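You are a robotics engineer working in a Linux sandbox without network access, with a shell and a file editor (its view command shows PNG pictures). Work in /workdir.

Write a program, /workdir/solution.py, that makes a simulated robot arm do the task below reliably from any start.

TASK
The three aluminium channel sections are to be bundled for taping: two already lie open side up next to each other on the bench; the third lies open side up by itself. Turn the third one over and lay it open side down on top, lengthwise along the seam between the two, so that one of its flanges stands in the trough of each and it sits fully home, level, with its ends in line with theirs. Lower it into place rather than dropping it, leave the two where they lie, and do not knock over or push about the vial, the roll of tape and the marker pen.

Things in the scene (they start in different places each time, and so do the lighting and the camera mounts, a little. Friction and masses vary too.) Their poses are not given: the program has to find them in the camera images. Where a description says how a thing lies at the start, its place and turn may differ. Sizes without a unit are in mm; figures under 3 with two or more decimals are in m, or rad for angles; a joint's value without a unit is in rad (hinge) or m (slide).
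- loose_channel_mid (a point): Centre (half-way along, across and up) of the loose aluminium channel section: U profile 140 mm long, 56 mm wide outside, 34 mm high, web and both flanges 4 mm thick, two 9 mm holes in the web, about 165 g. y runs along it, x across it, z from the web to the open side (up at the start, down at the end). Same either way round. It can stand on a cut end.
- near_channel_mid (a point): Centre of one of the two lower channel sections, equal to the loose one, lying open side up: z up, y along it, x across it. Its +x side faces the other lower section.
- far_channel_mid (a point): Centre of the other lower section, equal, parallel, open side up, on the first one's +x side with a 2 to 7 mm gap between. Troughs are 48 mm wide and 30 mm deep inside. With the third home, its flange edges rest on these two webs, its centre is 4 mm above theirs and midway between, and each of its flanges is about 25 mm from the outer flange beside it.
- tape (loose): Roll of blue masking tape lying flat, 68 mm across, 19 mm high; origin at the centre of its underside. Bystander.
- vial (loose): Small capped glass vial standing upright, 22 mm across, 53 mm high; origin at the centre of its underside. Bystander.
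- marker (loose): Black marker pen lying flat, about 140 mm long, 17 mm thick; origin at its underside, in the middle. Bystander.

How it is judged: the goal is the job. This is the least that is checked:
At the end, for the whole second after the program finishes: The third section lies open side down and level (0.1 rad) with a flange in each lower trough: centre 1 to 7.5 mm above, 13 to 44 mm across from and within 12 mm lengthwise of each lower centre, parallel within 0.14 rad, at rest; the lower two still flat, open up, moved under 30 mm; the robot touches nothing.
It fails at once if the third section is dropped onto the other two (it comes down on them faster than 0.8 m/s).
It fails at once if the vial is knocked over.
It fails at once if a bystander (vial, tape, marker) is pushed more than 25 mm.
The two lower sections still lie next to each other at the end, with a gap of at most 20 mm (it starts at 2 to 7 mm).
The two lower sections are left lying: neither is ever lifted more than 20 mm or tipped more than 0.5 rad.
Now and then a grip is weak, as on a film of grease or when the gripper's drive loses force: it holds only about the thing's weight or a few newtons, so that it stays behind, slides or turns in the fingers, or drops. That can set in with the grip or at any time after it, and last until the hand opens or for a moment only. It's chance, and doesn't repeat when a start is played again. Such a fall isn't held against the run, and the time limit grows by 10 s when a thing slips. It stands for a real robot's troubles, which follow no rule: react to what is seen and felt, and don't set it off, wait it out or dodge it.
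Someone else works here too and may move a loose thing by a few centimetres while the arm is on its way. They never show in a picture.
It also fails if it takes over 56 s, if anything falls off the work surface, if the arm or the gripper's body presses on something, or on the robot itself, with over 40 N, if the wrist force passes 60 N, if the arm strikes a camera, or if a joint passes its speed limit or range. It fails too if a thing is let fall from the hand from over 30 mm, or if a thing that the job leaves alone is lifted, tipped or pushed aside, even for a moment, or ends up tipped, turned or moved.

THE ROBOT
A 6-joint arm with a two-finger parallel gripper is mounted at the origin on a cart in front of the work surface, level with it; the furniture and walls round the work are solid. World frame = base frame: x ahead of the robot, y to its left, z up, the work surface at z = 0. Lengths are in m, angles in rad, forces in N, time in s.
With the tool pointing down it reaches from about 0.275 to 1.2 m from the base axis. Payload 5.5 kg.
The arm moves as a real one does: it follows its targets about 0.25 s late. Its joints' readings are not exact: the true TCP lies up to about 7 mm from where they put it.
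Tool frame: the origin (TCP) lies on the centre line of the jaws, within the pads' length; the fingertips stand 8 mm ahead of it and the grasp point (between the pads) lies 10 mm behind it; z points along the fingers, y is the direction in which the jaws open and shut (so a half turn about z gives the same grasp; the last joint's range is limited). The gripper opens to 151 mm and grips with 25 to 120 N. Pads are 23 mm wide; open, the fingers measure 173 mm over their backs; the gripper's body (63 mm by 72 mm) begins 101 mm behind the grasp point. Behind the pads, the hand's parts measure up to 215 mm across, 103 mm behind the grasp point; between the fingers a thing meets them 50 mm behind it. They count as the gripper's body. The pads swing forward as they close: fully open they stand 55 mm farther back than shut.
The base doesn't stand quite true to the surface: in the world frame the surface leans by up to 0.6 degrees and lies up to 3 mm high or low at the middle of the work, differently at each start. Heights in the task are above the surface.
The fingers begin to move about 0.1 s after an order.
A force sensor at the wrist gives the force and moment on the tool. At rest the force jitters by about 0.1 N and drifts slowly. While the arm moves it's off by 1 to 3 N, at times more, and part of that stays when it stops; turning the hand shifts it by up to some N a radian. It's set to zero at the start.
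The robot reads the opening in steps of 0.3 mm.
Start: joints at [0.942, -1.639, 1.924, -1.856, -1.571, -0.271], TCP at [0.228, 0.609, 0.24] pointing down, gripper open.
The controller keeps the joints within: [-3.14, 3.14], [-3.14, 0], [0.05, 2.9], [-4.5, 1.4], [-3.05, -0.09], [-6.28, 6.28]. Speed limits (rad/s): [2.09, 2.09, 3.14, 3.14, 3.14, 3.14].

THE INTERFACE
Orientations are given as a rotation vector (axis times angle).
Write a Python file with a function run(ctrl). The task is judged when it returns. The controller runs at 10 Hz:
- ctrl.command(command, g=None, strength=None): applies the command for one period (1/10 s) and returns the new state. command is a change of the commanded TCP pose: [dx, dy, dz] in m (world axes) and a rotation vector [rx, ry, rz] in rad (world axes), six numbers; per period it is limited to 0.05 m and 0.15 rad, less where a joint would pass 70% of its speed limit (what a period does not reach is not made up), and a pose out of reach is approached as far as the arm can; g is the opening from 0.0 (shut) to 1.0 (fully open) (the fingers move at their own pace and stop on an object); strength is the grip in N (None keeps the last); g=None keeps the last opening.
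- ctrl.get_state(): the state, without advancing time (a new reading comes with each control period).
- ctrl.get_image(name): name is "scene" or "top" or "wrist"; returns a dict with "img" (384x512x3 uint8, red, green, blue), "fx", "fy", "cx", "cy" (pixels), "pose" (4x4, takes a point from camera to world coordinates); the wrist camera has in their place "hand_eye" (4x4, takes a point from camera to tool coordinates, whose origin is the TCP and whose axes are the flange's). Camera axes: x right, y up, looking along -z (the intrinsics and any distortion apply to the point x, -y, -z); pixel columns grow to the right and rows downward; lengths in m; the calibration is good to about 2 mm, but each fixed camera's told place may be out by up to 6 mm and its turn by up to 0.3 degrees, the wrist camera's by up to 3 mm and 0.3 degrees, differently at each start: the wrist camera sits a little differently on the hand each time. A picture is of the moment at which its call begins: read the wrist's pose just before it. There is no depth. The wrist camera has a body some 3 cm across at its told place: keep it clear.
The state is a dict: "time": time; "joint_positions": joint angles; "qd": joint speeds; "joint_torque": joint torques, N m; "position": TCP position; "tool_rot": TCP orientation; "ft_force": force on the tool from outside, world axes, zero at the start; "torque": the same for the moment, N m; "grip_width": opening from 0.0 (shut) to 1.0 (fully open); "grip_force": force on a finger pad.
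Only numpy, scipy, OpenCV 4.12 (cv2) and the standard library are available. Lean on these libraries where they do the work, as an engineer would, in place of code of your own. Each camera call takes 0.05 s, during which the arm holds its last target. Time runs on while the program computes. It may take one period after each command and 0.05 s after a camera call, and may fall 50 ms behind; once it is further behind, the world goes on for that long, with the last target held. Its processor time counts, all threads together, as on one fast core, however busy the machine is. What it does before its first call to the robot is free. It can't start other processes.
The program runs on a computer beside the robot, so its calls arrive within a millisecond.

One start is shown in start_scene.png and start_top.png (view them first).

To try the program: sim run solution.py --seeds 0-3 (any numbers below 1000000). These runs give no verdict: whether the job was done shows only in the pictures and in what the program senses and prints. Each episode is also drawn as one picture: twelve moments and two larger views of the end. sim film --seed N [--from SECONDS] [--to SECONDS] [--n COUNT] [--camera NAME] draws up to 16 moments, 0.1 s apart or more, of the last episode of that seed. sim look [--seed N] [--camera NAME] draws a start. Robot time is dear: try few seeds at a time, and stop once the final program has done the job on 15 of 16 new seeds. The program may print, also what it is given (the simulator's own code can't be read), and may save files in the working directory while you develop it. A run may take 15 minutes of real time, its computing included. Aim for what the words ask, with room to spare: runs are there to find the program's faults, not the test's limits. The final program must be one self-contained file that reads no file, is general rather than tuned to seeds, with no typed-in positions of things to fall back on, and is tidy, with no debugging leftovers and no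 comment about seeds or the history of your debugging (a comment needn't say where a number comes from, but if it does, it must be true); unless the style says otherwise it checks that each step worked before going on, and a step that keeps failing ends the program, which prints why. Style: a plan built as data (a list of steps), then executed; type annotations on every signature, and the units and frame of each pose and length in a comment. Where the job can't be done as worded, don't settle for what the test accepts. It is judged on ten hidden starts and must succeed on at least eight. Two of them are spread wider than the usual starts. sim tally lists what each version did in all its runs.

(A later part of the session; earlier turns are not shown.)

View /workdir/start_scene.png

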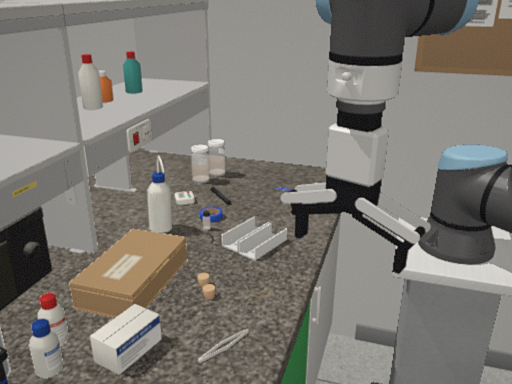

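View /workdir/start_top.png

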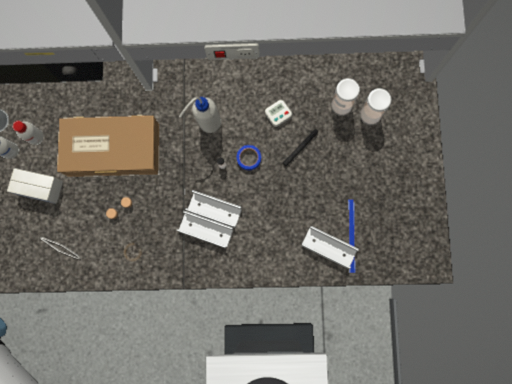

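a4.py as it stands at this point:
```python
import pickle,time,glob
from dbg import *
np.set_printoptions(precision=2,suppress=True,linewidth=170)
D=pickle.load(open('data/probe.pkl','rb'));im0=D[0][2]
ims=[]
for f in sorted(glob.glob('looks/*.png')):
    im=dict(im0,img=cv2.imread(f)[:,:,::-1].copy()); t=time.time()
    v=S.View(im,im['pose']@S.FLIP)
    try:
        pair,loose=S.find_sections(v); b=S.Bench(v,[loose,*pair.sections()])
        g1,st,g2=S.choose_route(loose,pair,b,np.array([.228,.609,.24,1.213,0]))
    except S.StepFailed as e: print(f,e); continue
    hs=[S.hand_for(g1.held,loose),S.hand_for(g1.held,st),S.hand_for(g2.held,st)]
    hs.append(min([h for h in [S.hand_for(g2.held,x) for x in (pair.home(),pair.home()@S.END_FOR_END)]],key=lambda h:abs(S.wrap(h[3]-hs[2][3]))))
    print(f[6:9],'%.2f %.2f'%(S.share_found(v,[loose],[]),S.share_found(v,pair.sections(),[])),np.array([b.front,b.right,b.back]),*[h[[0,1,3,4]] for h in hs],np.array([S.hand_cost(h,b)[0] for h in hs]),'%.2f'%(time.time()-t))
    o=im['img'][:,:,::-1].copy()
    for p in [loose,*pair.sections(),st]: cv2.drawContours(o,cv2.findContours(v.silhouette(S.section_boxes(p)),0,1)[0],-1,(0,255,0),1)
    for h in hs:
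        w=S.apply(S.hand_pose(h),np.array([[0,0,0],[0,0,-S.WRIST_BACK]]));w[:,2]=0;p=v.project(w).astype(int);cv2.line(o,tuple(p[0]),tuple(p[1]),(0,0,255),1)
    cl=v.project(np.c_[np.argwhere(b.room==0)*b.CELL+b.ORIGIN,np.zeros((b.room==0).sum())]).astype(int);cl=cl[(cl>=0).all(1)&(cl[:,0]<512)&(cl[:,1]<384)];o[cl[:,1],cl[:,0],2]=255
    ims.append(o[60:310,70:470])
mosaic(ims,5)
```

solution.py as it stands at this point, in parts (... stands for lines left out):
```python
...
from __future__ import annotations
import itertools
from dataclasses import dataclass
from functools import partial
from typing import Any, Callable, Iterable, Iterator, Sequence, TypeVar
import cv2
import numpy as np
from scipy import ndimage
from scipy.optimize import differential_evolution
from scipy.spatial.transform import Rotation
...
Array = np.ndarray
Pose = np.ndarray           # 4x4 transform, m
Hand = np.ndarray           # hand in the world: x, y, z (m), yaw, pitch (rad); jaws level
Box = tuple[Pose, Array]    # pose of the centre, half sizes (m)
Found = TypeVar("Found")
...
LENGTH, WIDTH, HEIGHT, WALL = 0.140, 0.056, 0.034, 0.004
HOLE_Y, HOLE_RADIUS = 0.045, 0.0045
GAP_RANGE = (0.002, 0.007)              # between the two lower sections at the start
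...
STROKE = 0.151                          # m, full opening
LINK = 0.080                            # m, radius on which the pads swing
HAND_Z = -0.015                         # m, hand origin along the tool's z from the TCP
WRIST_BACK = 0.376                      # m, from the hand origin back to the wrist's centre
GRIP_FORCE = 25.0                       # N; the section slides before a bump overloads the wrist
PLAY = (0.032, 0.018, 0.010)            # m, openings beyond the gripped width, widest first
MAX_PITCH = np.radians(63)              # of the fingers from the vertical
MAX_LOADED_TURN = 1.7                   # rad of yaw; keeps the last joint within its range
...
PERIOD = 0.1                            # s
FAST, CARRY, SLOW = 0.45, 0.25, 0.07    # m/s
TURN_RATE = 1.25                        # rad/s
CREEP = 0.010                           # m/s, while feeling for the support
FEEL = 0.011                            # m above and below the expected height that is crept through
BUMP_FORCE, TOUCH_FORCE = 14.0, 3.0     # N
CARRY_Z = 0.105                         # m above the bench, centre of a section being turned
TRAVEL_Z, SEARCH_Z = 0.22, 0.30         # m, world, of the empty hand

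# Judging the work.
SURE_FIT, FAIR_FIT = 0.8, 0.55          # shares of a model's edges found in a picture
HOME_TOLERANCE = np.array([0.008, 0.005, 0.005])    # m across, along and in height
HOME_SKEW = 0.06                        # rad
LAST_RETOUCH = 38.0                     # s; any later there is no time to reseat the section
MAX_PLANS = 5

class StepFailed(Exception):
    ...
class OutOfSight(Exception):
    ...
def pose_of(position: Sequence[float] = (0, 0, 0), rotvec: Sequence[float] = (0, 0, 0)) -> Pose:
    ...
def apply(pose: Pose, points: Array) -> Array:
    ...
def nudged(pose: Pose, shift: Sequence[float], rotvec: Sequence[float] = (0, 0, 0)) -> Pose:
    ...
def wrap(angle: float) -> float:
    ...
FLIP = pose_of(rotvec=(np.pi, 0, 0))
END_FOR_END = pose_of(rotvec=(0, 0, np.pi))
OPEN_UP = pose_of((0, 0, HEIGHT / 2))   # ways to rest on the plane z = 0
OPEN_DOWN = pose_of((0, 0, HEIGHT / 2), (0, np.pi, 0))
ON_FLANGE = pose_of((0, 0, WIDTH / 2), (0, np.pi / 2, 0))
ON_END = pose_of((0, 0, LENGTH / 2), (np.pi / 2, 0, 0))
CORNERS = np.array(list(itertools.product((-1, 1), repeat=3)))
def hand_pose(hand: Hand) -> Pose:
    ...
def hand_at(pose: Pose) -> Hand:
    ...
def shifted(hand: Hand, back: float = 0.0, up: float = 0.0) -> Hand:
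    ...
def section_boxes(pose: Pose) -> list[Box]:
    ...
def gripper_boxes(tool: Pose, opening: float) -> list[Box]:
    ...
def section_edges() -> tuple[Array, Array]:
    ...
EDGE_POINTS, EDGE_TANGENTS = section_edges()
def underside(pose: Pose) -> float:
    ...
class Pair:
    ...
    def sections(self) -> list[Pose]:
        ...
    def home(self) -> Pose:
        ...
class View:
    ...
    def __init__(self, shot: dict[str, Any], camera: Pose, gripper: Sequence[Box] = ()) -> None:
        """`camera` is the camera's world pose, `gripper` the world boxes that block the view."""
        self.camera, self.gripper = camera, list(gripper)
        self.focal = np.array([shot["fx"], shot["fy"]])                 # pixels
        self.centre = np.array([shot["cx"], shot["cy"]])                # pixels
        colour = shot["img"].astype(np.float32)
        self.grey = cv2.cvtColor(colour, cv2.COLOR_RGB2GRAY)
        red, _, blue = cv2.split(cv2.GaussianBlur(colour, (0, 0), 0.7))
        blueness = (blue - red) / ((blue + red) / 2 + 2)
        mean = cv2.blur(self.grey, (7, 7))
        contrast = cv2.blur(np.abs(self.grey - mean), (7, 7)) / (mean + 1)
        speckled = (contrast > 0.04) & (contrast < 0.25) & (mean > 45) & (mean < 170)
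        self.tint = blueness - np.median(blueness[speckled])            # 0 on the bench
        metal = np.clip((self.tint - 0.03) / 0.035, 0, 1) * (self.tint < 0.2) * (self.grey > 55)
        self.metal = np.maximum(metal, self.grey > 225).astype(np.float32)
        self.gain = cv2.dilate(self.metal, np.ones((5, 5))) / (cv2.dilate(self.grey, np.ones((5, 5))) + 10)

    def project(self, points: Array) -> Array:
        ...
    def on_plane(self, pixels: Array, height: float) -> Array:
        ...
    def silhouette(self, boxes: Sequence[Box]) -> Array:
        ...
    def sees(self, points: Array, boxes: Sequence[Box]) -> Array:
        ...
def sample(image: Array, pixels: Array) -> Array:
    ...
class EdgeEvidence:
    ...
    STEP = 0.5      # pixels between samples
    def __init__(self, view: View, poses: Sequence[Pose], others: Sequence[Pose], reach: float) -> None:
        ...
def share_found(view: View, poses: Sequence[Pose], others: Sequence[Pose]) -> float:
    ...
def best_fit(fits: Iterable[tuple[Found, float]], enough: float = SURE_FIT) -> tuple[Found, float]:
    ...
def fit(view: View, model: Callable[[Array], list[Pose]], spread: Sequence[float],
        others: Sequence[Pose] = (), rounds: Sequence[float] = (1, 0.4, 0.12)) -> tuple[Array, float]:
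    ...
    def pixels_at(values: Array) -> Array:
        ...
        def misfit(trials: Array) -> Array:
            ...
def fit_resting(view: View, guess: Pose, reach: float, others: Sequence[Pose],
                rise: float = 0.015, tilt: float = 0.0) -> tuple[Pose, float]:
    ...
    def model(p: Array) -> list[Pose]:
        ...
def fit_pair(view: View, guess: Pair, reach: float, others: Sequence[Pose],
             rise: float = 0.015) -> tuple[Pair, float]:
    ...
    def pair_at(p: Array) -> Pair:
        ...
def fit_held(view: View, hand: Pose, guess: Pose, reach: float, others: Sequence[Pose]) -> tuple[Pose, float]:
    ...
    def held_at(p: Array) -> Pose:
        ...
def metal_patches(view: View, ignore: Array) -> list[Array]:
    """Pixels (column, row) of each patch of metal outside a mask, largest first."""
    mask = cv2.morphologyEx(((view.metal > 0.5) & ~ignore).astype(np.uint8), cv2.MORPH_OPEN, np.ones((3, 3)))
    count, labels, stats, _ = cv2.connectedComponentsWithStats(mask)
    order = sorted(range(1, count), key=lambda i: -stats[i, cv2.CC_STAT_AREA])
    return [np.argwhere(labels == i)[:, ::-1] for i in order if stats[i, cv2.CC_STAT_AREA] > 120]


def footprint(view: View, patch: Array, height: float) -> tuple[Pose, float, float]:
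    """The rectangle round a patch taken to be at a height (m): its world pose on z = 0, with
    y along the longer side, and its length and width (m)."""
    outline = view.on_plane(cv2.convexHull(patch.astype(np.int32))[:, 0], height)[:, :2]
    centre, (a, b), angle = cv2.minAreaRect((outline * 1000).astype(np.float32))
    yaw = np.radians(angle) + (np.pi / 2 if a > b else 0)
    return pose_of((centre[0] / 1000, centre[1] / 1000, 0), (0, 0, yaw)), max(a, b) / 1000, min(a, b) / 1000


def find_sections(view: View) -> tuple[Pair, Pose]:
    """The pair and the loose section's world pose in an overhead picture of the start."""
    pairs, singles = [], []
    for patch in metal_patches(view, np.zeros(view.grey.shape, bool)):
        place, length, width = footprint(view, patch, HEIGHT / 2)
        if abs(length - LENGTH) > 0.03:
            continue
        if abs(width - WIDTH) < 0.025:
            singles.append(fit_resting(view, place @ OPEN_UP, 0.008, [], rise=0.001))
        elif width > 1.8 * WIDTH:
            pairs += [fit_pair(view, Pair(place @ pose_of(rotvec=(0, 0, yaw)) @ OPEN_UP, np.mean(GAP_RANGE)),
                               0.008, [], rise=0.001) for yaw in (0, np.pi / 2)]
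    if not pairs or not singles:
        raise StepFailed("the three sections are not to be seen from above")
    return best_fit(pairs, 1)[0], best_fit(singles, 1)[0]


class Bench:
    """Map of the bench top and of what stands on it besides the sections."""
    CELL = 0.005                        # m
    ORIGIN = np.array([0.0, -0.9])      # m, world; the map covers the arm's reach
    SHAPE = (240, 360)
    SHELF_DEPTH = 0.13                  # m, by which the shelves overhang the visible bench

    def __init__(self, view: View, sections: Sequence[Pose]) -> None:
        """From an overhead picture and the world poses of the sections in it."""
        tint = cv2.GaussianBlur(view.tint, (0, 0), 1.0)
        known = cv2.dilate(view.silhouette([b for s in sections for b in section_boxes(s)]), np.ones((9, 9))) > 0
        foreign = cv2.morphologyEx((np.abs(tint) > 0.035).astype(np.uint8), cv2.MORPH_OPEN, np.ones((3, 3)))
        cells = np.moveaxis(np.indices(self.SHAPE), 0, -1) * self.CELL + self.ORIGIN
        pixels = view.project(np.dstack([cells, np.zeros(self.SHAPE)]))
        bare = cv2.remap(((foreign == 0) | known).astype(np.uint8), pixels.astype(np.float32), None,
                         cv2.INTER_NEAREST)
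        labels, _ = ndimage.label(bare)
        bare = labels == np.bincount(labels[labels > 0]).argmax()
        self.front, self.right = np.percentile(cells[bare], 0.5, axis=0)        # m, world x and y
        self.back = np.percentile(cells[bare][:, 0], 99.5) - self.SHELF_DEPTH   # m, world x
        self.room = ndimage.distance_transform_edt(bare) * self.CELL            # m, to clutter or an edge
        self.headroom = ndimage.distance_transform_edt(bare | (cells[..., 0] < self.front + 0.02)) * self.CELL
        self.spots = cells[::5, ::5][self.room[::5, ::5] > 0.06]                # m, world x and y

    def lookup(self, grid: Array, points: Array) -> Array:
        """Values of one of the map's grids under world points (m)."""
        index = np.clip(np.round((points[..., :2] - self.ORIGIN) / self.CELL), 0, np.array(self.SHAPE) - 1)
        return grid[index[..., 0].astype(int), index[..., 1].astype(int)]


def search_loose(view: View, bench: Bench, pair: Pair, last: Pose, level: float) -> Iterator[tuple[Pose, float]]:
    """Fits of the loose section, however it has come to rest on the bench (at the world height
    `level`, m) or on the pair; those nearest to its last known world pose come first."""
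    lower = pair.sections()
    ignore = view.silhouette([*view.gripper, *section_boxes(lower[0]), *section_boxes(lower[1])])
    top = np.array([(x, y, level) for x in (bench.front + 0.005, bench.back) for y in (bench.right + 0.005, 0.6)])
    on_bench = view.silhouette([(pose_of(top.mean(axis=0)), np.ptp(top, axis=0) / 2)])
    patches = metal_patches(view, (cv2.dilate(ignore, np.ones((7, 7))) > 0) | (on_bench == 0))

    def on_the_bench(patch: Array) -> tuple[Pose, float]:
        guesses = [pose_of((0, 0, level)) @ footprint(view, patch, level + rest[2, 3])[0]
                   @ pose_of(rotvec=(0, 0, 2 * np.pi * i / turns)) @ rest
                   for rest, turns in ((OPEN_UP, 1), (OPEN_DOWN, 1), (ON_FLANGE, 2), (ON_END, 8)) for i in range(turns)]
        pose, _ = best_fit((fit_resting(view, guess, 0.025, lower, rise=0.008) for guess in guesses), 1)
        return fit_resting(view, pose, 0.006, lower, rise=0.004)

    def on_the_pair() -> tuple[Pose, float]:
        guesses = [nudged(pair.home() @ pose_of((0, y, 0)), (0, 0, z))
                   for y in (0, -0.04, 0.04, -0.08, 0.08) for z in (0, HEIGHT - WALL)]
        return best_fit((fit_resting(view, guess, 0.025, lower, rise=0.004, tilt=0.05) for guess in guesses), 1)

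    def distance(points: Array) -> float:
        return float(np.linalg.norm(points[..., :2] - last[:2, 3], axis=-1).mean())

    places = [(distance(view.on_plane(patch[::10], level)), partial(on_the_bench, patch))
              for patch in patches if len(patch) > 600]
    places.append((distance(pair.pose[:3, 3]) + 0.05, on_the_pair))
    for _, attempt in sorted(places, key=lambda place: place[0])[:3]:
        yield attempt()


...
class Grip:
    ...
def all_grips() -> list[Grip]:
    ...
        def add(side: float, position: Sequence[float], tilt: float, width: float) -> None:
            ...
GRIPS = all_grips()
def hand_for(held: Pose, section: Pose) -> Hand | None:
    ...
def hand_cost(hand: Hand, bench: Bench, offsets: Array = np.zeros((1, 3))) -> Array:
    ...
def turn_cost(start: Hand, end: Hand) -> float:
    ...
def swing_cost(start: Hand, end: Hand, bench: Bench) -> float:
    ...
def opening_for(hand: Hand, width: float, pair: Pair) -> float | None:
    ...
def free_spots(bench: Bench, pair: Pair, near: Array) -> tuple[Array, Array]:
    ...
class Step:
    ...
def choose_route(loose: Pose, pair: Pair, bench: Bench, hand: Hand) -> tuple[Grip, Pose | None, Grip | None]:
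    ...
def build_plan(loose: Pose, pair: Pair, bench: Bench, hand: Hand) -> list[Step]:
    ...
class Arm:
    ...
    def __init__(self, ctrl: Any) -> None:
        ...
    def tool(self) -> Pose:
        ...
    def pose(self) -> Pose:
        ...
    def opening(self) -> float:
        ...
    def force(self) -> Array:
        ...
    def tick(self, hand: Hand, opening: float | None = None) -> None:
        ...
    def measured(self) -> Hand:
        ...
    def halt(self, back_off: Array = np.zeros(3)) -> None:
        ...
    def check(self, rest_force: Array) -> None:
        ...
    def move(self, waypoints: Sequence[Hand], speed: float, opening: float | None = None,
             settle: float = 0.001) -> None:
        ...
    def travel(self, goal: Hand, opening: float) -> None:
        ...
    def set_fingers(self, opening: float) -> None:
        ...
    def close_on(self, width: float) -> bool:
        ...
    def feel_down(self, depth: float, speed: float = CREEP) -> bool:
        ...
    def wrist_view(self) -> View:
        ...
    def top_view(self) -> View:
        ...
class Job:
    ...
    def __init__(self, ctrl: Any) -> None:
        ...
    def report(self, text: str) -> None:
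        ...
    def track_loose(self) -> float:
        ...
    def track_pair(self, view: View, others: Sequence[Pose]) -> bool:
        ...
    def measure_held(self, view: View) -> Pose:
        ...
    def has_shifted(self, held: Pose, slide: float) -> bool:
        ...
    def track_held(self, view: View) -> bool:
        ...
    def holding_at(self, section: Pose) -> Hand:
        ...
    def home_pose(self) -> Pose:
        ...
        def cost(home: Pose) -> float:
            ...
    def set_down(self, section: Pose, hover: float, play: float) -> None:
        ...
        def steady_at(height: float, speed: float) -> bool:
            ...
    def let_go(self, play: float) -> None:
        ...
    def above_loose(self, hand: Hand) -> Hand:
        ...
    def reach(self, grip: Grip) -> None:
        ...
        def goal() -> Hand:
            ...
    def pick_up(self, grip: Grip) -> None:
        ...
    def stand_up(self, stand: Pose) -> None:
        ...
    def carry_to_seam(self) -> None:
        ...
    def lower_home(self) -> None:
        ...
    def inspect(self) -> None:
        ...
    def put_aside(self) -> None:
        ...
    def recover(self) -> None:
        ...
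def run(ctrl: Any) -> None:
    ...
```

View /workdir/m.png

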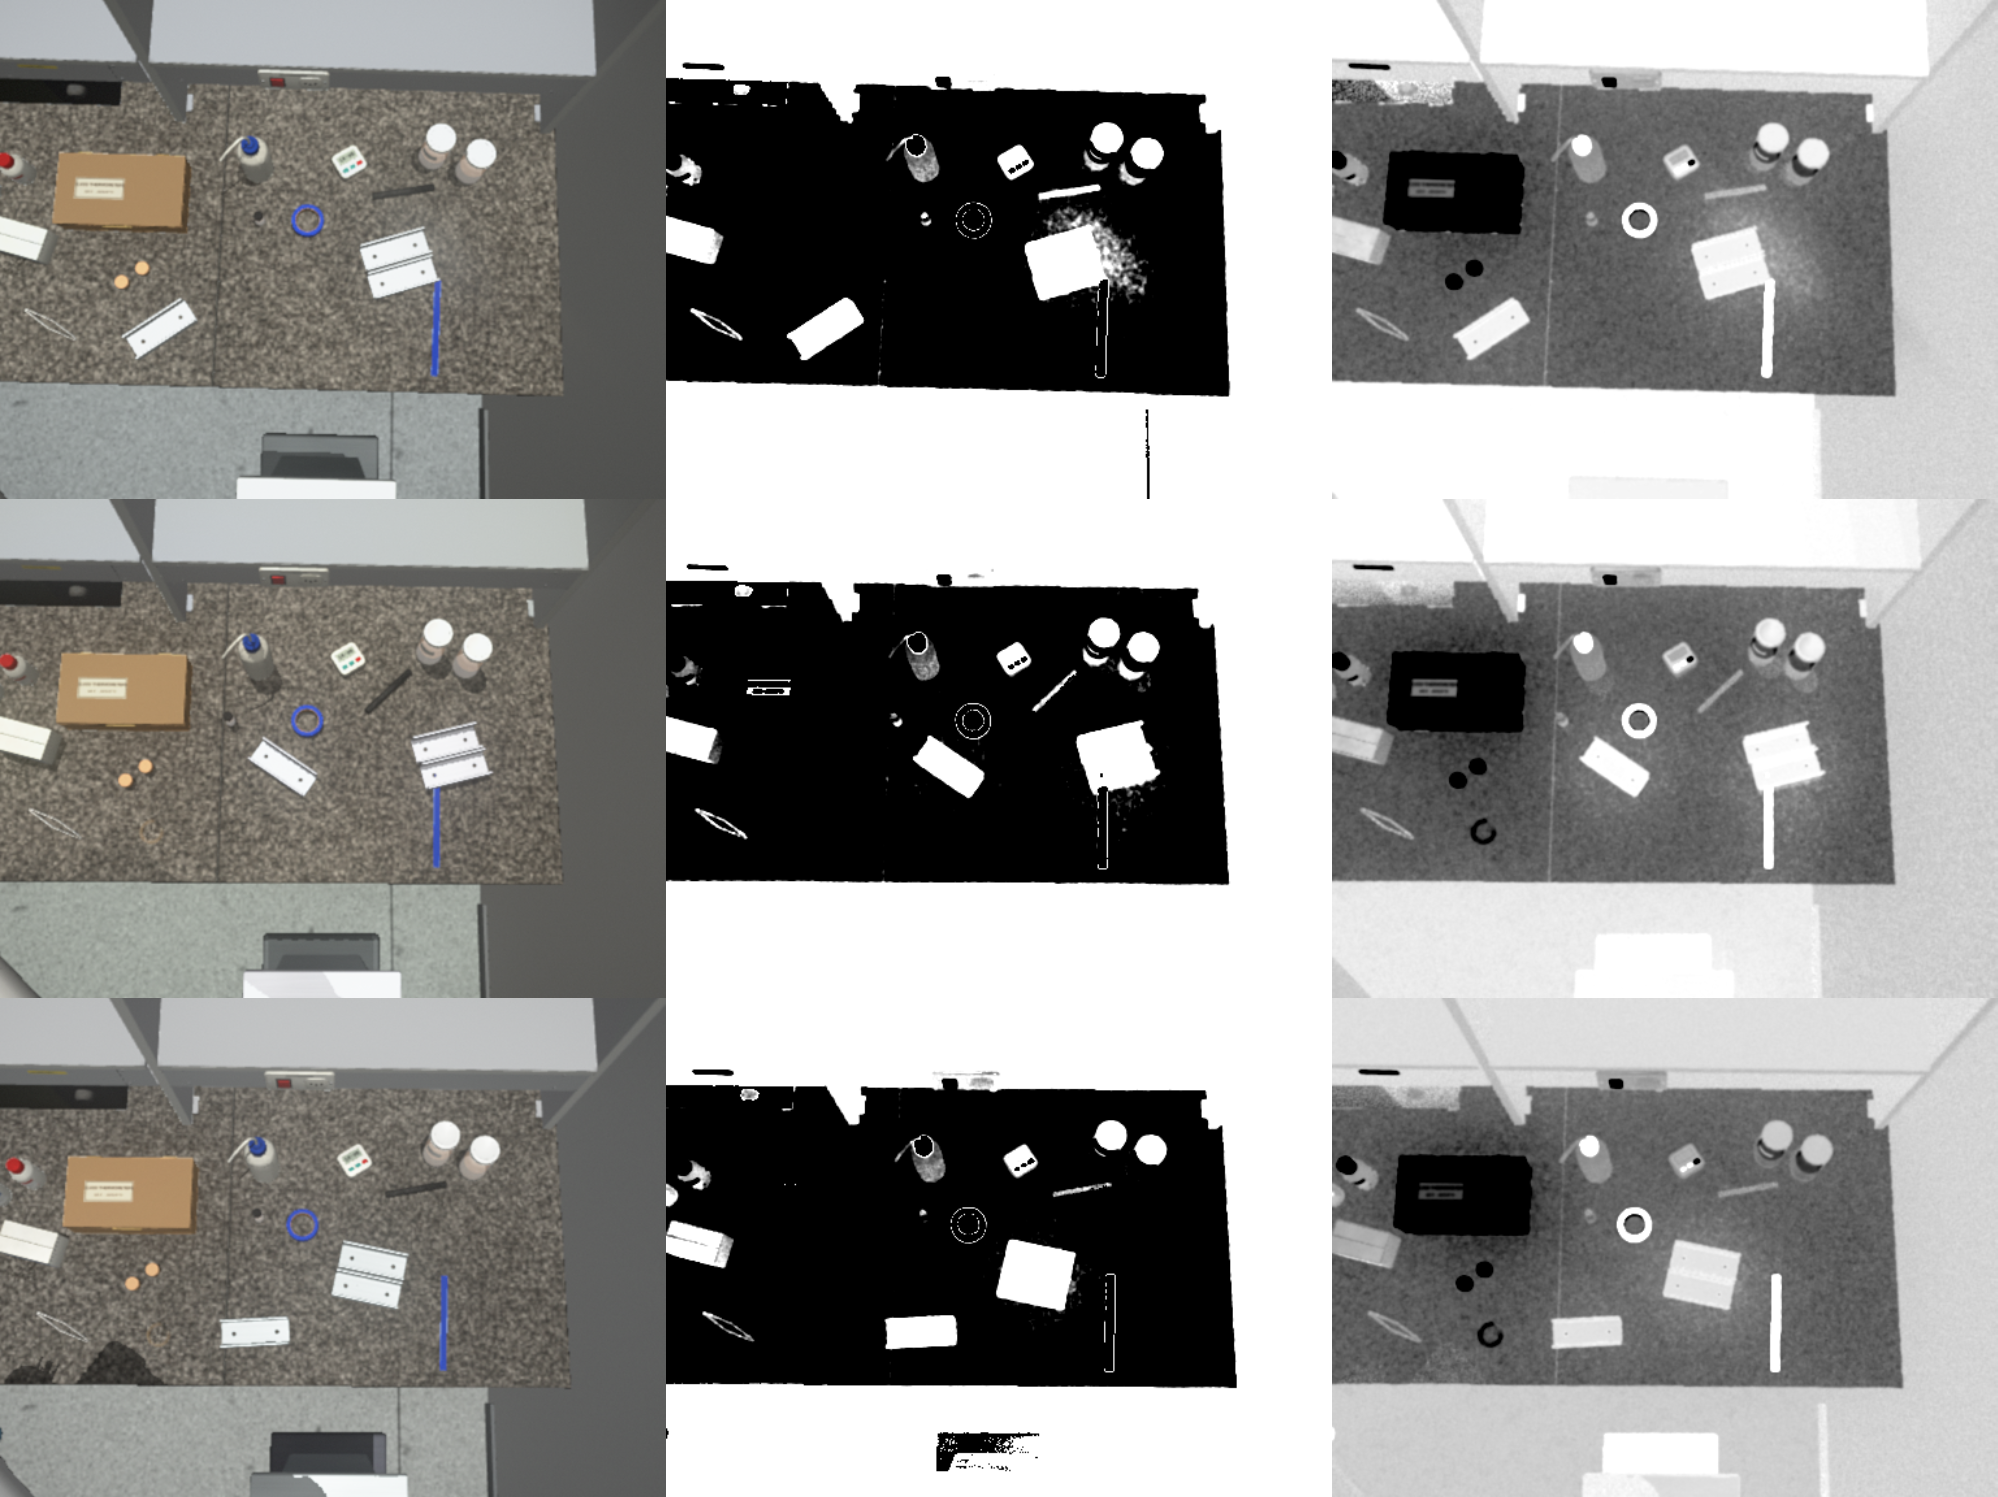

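```bash
cd /workdir; cat > ed.py <<'E'
class Ed:
    def __init__(s): s.s=open('solution.py').read()
    def rep(s,a,b):
        assert s.s.count(a)==1,(s.s.count(a),a)
        s.s=s.s.replace(a,b)
    def between(s,a,b,new):
        i=s.s.index(a); j=s.s.index(b,i) if b else len(s.s)
        s.s=s.s[:i]+new+s.s[j:]
    def save(s): open('solution.py','w').write(s.s)
E
python3 - <<'E'
from ed import Ed
e=Ed()
e.rep('''        self.tint = blueness - np.median(blueness[speckled])            # 0 on the bench
''','''        self.bench_grey = float(np.median(mean[speckled]))
        tint = blueness - np.median(blueness[speckled])
        bench = cv2.erode(cv2.blur((speckled & (np.abs(tint) < 0.07)).astype(np.float32), (5, 5)), np.ones((7, 7))) > 0.7
        glare = cv2.blur(tint * bench, (41, 41)) / (cv2.blur(bench.astype(np.float32), (41, 41)) + 0.02)
        self.tint = tint - glare                                        # 0 on the bench
''')
e.between("def find_sections(","class Bench:",'''def bright_rectangles(view: View, width: float, taken: Sequence[Pose]) -> Iterator[Pose]:
    """The likeliest world poses of a rectangle of open sections of a width (m) in an overhead
    picture, leaving out the sections at the world poses already taken."""
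    shine = view.metal * np.clip(cv2.blur(view.grey, (3, 3)) / view.bench_grey - 0.8, 0, 0.6)
    shine[view.silhouette([box for pose in taken for box in section_boxes(pose)]) > 0] = 0
    shine = sample(shine, view.project(np.dstack([MAP_CELLS, np.full(MAP_SHAPE, HEIGHT / 2)])))
    x, y = np.mgrid[-22:23, -22:23] * MAP_CELL
    yaws, scores = np.arange(24) * np.pi / 24, []
    for yaw in yaws:
        beyond = np.maximum(np.abs(x * np.cos(yaw) + y * np.sin(yaw)) - width / 2,
                            np.abs(y * np.cos(yaw) - x * np.sin(yaw)) - LENGTH / 2)
        inside, rim = beyond < 0, (beyond > 0.004) & (beyond < 0.016)
        scores.append(cv2.filter2D(shine, -1, inside / inside.sum() - rim / rim.sum()))
    scores = np.array(scores)
    for _ in range(3):
        turn, i, j = np.unravel_index(scores.argmax(), scores.shape)
        yield pose_of((*MAP_CELLS[i, j], 0), (0, 0, yaws[turn])) @ OPEN_UP
        scores[np.arange(turn - 5, turn + 6) % len(yaws), max(i - 10, 0):i + 11, max(j - 10, 0):j + 11] = -1


def find_sections(view: View) -> tuple[Pair, Pose]:
    """The pair and the loose section's world pose in an overhead picture of the start."""
    gap = float(np.mean(GAP_RANGE))
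    pair, pair_share = best_fit((fit_pair(view, Pair(guess, gap), 0.01, [], rise=0.001)
                                 for guess in bright_rectangles(view, 2 * WIDTH + gap, [])), 0.9)
    loose, share = best_fit((fit_resting(view, guess, 0.008, [], rise=0.001)
                             for guess in bright_rectangles(view, WIDTH, pair.sections())), 0.9)
    if min(pair_share, share) < FAIR_FIT:
        raise StepFailed("the three sections are not to be seen from above")
    return pair, loose


''')
e.between("    CELL = 0.005","    SHELF_DEPTH","")
e.rep("# Judging the work.",'''# A grid over the arm's reach in front of the base: cell size, and world x and y of each cell (m).
MAP_CELL, MAP_SHAPE = 0.005, (180, 300)
MAP_CELLS = np.moveaxis(np.indices(MAP_SHAPE), 0, -1) * MAP_CELL + (0.2, -0.75)

# Judging the work.''')
e.rep("        cells = np.moveaxis(np.indices(self.SHAPE), 0, -1) * self.CELL + self.ORIGIN\n","")
e.s=e.s.replace("self.CELL","MAP_CELL").replace("self.SHAPE","MAP_SHAPE").replace("self.ORIGIN","MAP_CELLS[0, 0]").replace("[cells, np","[MAP_CELLS, np").replace("(cells[","(MAP_CELLS[").replace("= cells[","= MAP_CELLS[")
e.rep('''def footprint(view: View, patch: Array, height: float) -> tuple[Pose, float, float]:
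    """The rectangle round a patch taken to be at a height (m): its world pose on z = 0, with
    y along the longer side, and its length and width (m)."""''','''def footprint(view: View, patch: Array, height: float) -> Pose:
    """World pose, on z = 0 and with y along the longer side, of the rectangle round a patch
    that is taken to be at a height (m)."""''')
e.rep(", (0, 0, yaw)), max(a, b) / 1000, min(a, b) / 1000",", (0, 0, yaw))")
e.rep("level + rest[2, 3])[0]","level + rest[2, 3])")
e.rep("> 120]","> 600]")
e.rep('''
              for patch in patches if len(patch) > 600]''',''' for patch in patches]''')
e.save()
E
sed -i 's/b.CELL+b.ORIGIN/S.MAP_CELL+S.MAP_CELLS[0,0]/' a4.py
for s in $(seq 140 179); do f=$(sim look --seed $s --camera top | awk '{print $2}'); mv $f looks/$s.png; done
sed -i 's/mosaic(ims,5)/mosaic([ims[16]]+ims[41:],5)/' a4.py; python3 a4.py | cut -c1-34,130-200 | paste - - 
```

View /workdir/m.png

```text
100 0.99 0.98 [ 0.34 -0.45  0.86]   -0.7 ] [0.78 0.09 0.09 1.03] 0.54	101 0.98 0.99 [ 0.34 -0.46  0.85] 6 -0.7 ] [0.4  0.   0.09 0.  ] 0.55
102 0.97 0.99 [ 0.34 -0.49  0.88] 3 -0.7 ] [0.17 0.09 0.09 0.12] 0.54	103 1.00 0.99 [ 0.33 -0.46  0.84] 6 -0.7 ] [0.09 0.   0.09 0.  ] 0.50
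104 0.98 0.99 [ 0.35 -0.5   0.88]  [0.18 0.09 0.36 0.16] 0.53	105 1.00 0.99 [ 0.34 -0.49  0.88] 1 -0.7 ] [0.   0.09 0.09 0.  ] 0.51
106 0.98 0.99 [ 0.33 -0.46  0.85] 8 -0.7 ] [1.77 0.   0.09 0.  ] 0.55	107 1.00 0.99 [ 0.34 -0.48  0.86] 6 -0.52] [0.4  0.36 0.36 0.76] 0.55
108 0.98 1.00 [ 0.34 -0.49  0.87] 8 -0.7 ] [0.   0.09 0.09 1.11] 0.53	109 0.97 0.98 [ 0.32 -0.48  0.85] 5 -0.7 ] [0.   0.09 0.09 0.  ] 0.52
110 1.00 1.00 [ 0.33 -0.47  0.85] 6 -0.7 ] [3.13 0.   0.09 0.  ] 0.49	111 0.91 0.93 [ 0.33 -0.51  0.86] 8 -0.7 ] [0.   0.09 0.09 1.26] 0.55
112 0.99 0.99 [ 0.33 -0.49  0.85] 7 -0.7 ] [0.   0.09 0.09 1.71] 0.51	113 1.00 0.99 [ 0.35 -0.46  0.88]  [0.48 0.09 0.23 0.  ] 0.49
114 1.00 0.96 [ 0.35 -0.48  0.87] 9 -0.7 ] [0.09 0.   0.09 0.  ] 0.45	115 0.99 0.97 [ 0.34 -0.48  0.85] 6 -0.7 ] [1.97 0.09 0.09 0.  ] 0.44
116 0.98 0.99 [ 0.33 -0.46  0.86] 1 -0.7 ] [0.   0.09 0.09 0.  ] 0.45	117 0.99 0.99 [ 0.35 -0.49  0.86] 7 -0.7 ] [1.37 0.09 0.09 1.27] 0.53
118 1.00 0.98 [ 0.34 -0.46  0.85] 4 -0.7 ] [1.57 0.01 0.09 0.  ] 0.50	119 1.00 0.98 [ 0.33 -0.46  0.86]   -0.52] [0.   0.09 0.36 0.47] 0.44
120 1.00 1.00 [ 0.35 -0.46  0.87]   -0.7 ] [0.   0.09 0.09 0.  ] 0.52	121 1.00 0.94 [ 0.34 -0.45  0.85] 7 -0.7 ] [1.16 0.09 0.09 0.  ] 0.53
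122 1.00 1.00 [ 0.34 -0.46  0.88] 3 -0.7 ] [0.   0.09 0.09 0.  ] 0.50	123 1.00 0.96 [ 0.36 -0.47  0.88] 2 -0.7 ] [0.   0.09 0.09 0.  ] 0.50
124 1.00 1.00 [ 0.32 -0.49  0.84] 2 -0.7 ] [1.14 0.   0.09 0.  ] 0.52	125 1.00 0.97 [ 0.36 -0.5   0.88] 8 -0.87] [0.65 0.09 0.   0.48] 0.42
126 0.99 0.95 [ 0.35 -0.46  0.88]  [0.17 0.36 0.05 0.12] 0.40	127 1.00 0.95 [ 0.35 -0.49  0.88]  [0.   0.09 0.   0.09] 0.51
128 0.94 0.97 [ 0.35 -0.47  0.89] .7 ] [0.   0.09 0.09 0.  ] 0.51	129 0.94 0.99 [ 0.33 -0.47  0.85] 8 -0.7 ] [0.09 0.35 0.09 0.  ] 0.52
130 1.00 0.99 [ 0.35 -0.46  0.88] 4 -0.7 ] [0.09 0.   0.09 0.  ] 0.53	131 0.99 1.00 [ 0.36 -0.48  0.88] 1 -0.7 ] [0.72 0.09 0.09 0.  ] 0.51
132 0.99 0.95 [ 0.35 -0.46  0.87]   -0.7 ] [0.09 0.   0.09 0.  ] 0.51	133 0.99 0.97 [ 0.33 -0.47  0.85] 1 -0.7 ] [0.   0.09 0.09 1.27] 0.49
134 0.98 0.99 [ 0.33 -0.5   0.85] 4 -0.7 ] [0.09 0.   0.09 0.  ] 0.51	135 1.00 0.99 [ 0.36 -0.47  0.88] 9 -0.87] [0.   0.09 0.   1.09] 0.52
136 1.00 0.99 [ 0.35 -0.46  0.86] 6 -0.7 ] [0.   0.09 0.09 0.  ] 0.51	137 0.99 0.99 [ 0.35 -0.48  0.88] 4 -0.7 ] [0.   0.09 0.09 0.06] 0.48
138 0.97 1.00 [ 0.34 -0.47  0.85]  [0.19 0.36 0.21 0.  ] 0.50	139 0.99 0.99 [ 0.32 -0.48  0.84] 4 -0.7 ] [0.19 0.36 0.09 0.3 ] 0.51
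140 1.00 1.00 [ 0.34 -0.46  0.87] 8 -0.7 ] [0.   0.09 0.09 0.03] 0.49	141 1.00 0.99 [ 0.33 -0.46  0.84] 1 -0.7 ] [0.   0.09 0.09 0.  ] 0.54
142 1.00 0.98 [ 0.33 -0.46  0.85] 1 -0.7 ] [0.09 0.   0.09 0.19] 0.53	143 0.99 0.97 [ 0.35 -0.47  0.87] 2 -0.7 ] [0.12 0.   0.09 0.  ] 0.53
144 0.99 0.99 [ 0.34 -0.46  0.86] .7 ] [3.37 0.36 0.09 0.  ] 0.48	145 0.99 0.98 [ 0.36 -0.46  0.88]  [0.95 0.09 0.36 0.73] 0.48
146 1.00 0.95 [ 0.34 -0.46  0.86]   -0.87] [0.   0.09 0.   0.48] 0.52	147 0.99 0.99 [ 0.33 -0.46  0.85] 3 -0.7 ] [2.83 0.   0.09 0.  ] 0.51
148 0.99 1.00 [ 0.35 -0.49  0.87] 2 -0.7 ] [0.09 0.05 0.09 0.  ] 0.51	149 1.00 0.99 [ 0.34 -0.47  0.85]  [0.   0.09 0.36 0.  ] 0.53
150 0.95 0.99 [ 0.34 -0.48  0.86]  [0.23 0.09 0.2  0.  ] 0.51	151 0.92 0.91 [ 0.36 -0.49  0.88] 6 -0.7 ] [0.98 0.09 0.09 0.  ] 0.53
152 0.96 0.99 [ 0.34 -0.48  0.87]   -0.7 ] [3.82 0.   0.09 0.77] 0.52	153 0.97 0.96 [ 0.34 -0.46  0.86] 2 -0.7 ] [0.   0.09 0.09 0.  ] 0.52
154 0.94 0.91 [ 0.34 -0.46  0.85] 3 -0.7 ] [0.   0.09 0.09 0.  ] 0.53	155 0.99 0.97 [ 0.34 -0.47  0.87]  [0.3  0.09 0.36 0.16] 0.52
156 0.99 0.97 [ 0.34 -0.47  0.84] 2 -0.7 ] [1.56 0.   0.09 0.  ] 0.50	157 1.00 1.00 [ 0.34 -0.46  0.86] 4 -0.7 ] [0.7  0.   0.09 0.  ] 0.52
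158 1.00 1.00 [ 0.34 -0.46  0.85] 7 -0.7 ] [0.09 0.   0.09 0.12] 0.50	159 0.97 0.97 [ 0.33 -0.49  0.85] 6 -0.87] [1.99 0.01 0.   0.82] 0.44
160 0.98 0.99 [ 0.32 -0.48  0.84]   -0.7 ] [0.99 0.   0.09 0.  ] 0.39	161 1.00 0.99 [ 0.33 -0.46  0.86] 5 -0.7 ] [0.09 0.   0.09 0.  ] 0.47
162 0.98 1.00 [ 0.34 -0.48  0.84] 7 -0.7 ] [0.6  0.   0.09 0.  ] 0.42	163 1.00 0.99 [ 0.32 -0.48  0.85] 3 -0.7 ] [0.11 0.36 0.09 0.  ] 0.40
164 0.98 0.97 [ 0.33 -0.47  0.84] 4 -0.87] [0.   0.09 0.   0.24] 0.39	165 0.97 0.98 [ 0.36 -0.46  0.88] 8 -0.7 ] [0.   0.09 0.09 0.  ] 0.51
166 1.00 0.99 [ 0.35 -0.46  0.88] 3 -0.7 ] [0.09 0.   0.09 0.  ] 0.51	167 1.00 0.96 [ 0.33 -0.47  0.84] 2 -0.7 ] [0.   0.09 0.09 0.  ] 0.52
168 0.99 0.98 [ 0.34 -0.47  0.88]  [0.   0.09 0.36 0.07] 0.53	169 0.99 0.98 [ 0.35 -0.49  0.88] 6 -0.52] [0.42 0.36 0.36 1.86] 0.54
170 1.00 0.98 [ 0.35 -0.47  0.88] 2 -0.7 ] [0.09 0.   0.09 0.  ] 0.51	171 0.98 1.00 [ 0.34 -0.48  0.88] 8 -0.87] [0.   0.09 0.   0.74] 0.53
172 0.99 0.97 [ 0.36 -0.45  0.88] 5 -0.7 ] [0.09 0.   0.09 0.  ] 0.54	173 1.00 0.99 [ 0.33 -0.47  0.84] 9 -0.7 ] [0.09 0.   0.09 0.  ] 0.48
174 0.98 0.99 [ 0.32 -0.47  0.84] 1 -0.52] [0.3  0.   0.36 0.09] 0.48	175 0.98 0.98 [ 0.31 -0.49  0.84] 7 -0.7 ] [2.57 0.36 0.09 0.  ] 0.50
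176 0.99 1.00 [ 0.35 -0.49  0.87] 2 -0.7 ] [0.   0.09 0.09 1.27] 0.48	177 0.95 0.98 [ 0.34 -0.46  0.85]   -0.52] [2.78 0.   0.36 1.28] 0.53
178 0.99 0.99 [ 0.34 -0.46  0.88] 6 -0.7 ] [0.09 0.   0.09 0.  ] 0.55	179 0.98 0.98 [ 0.35 -0.46  0.88] 2 -0.52] [0.   0.09 0.36 0.97] 0.57
```

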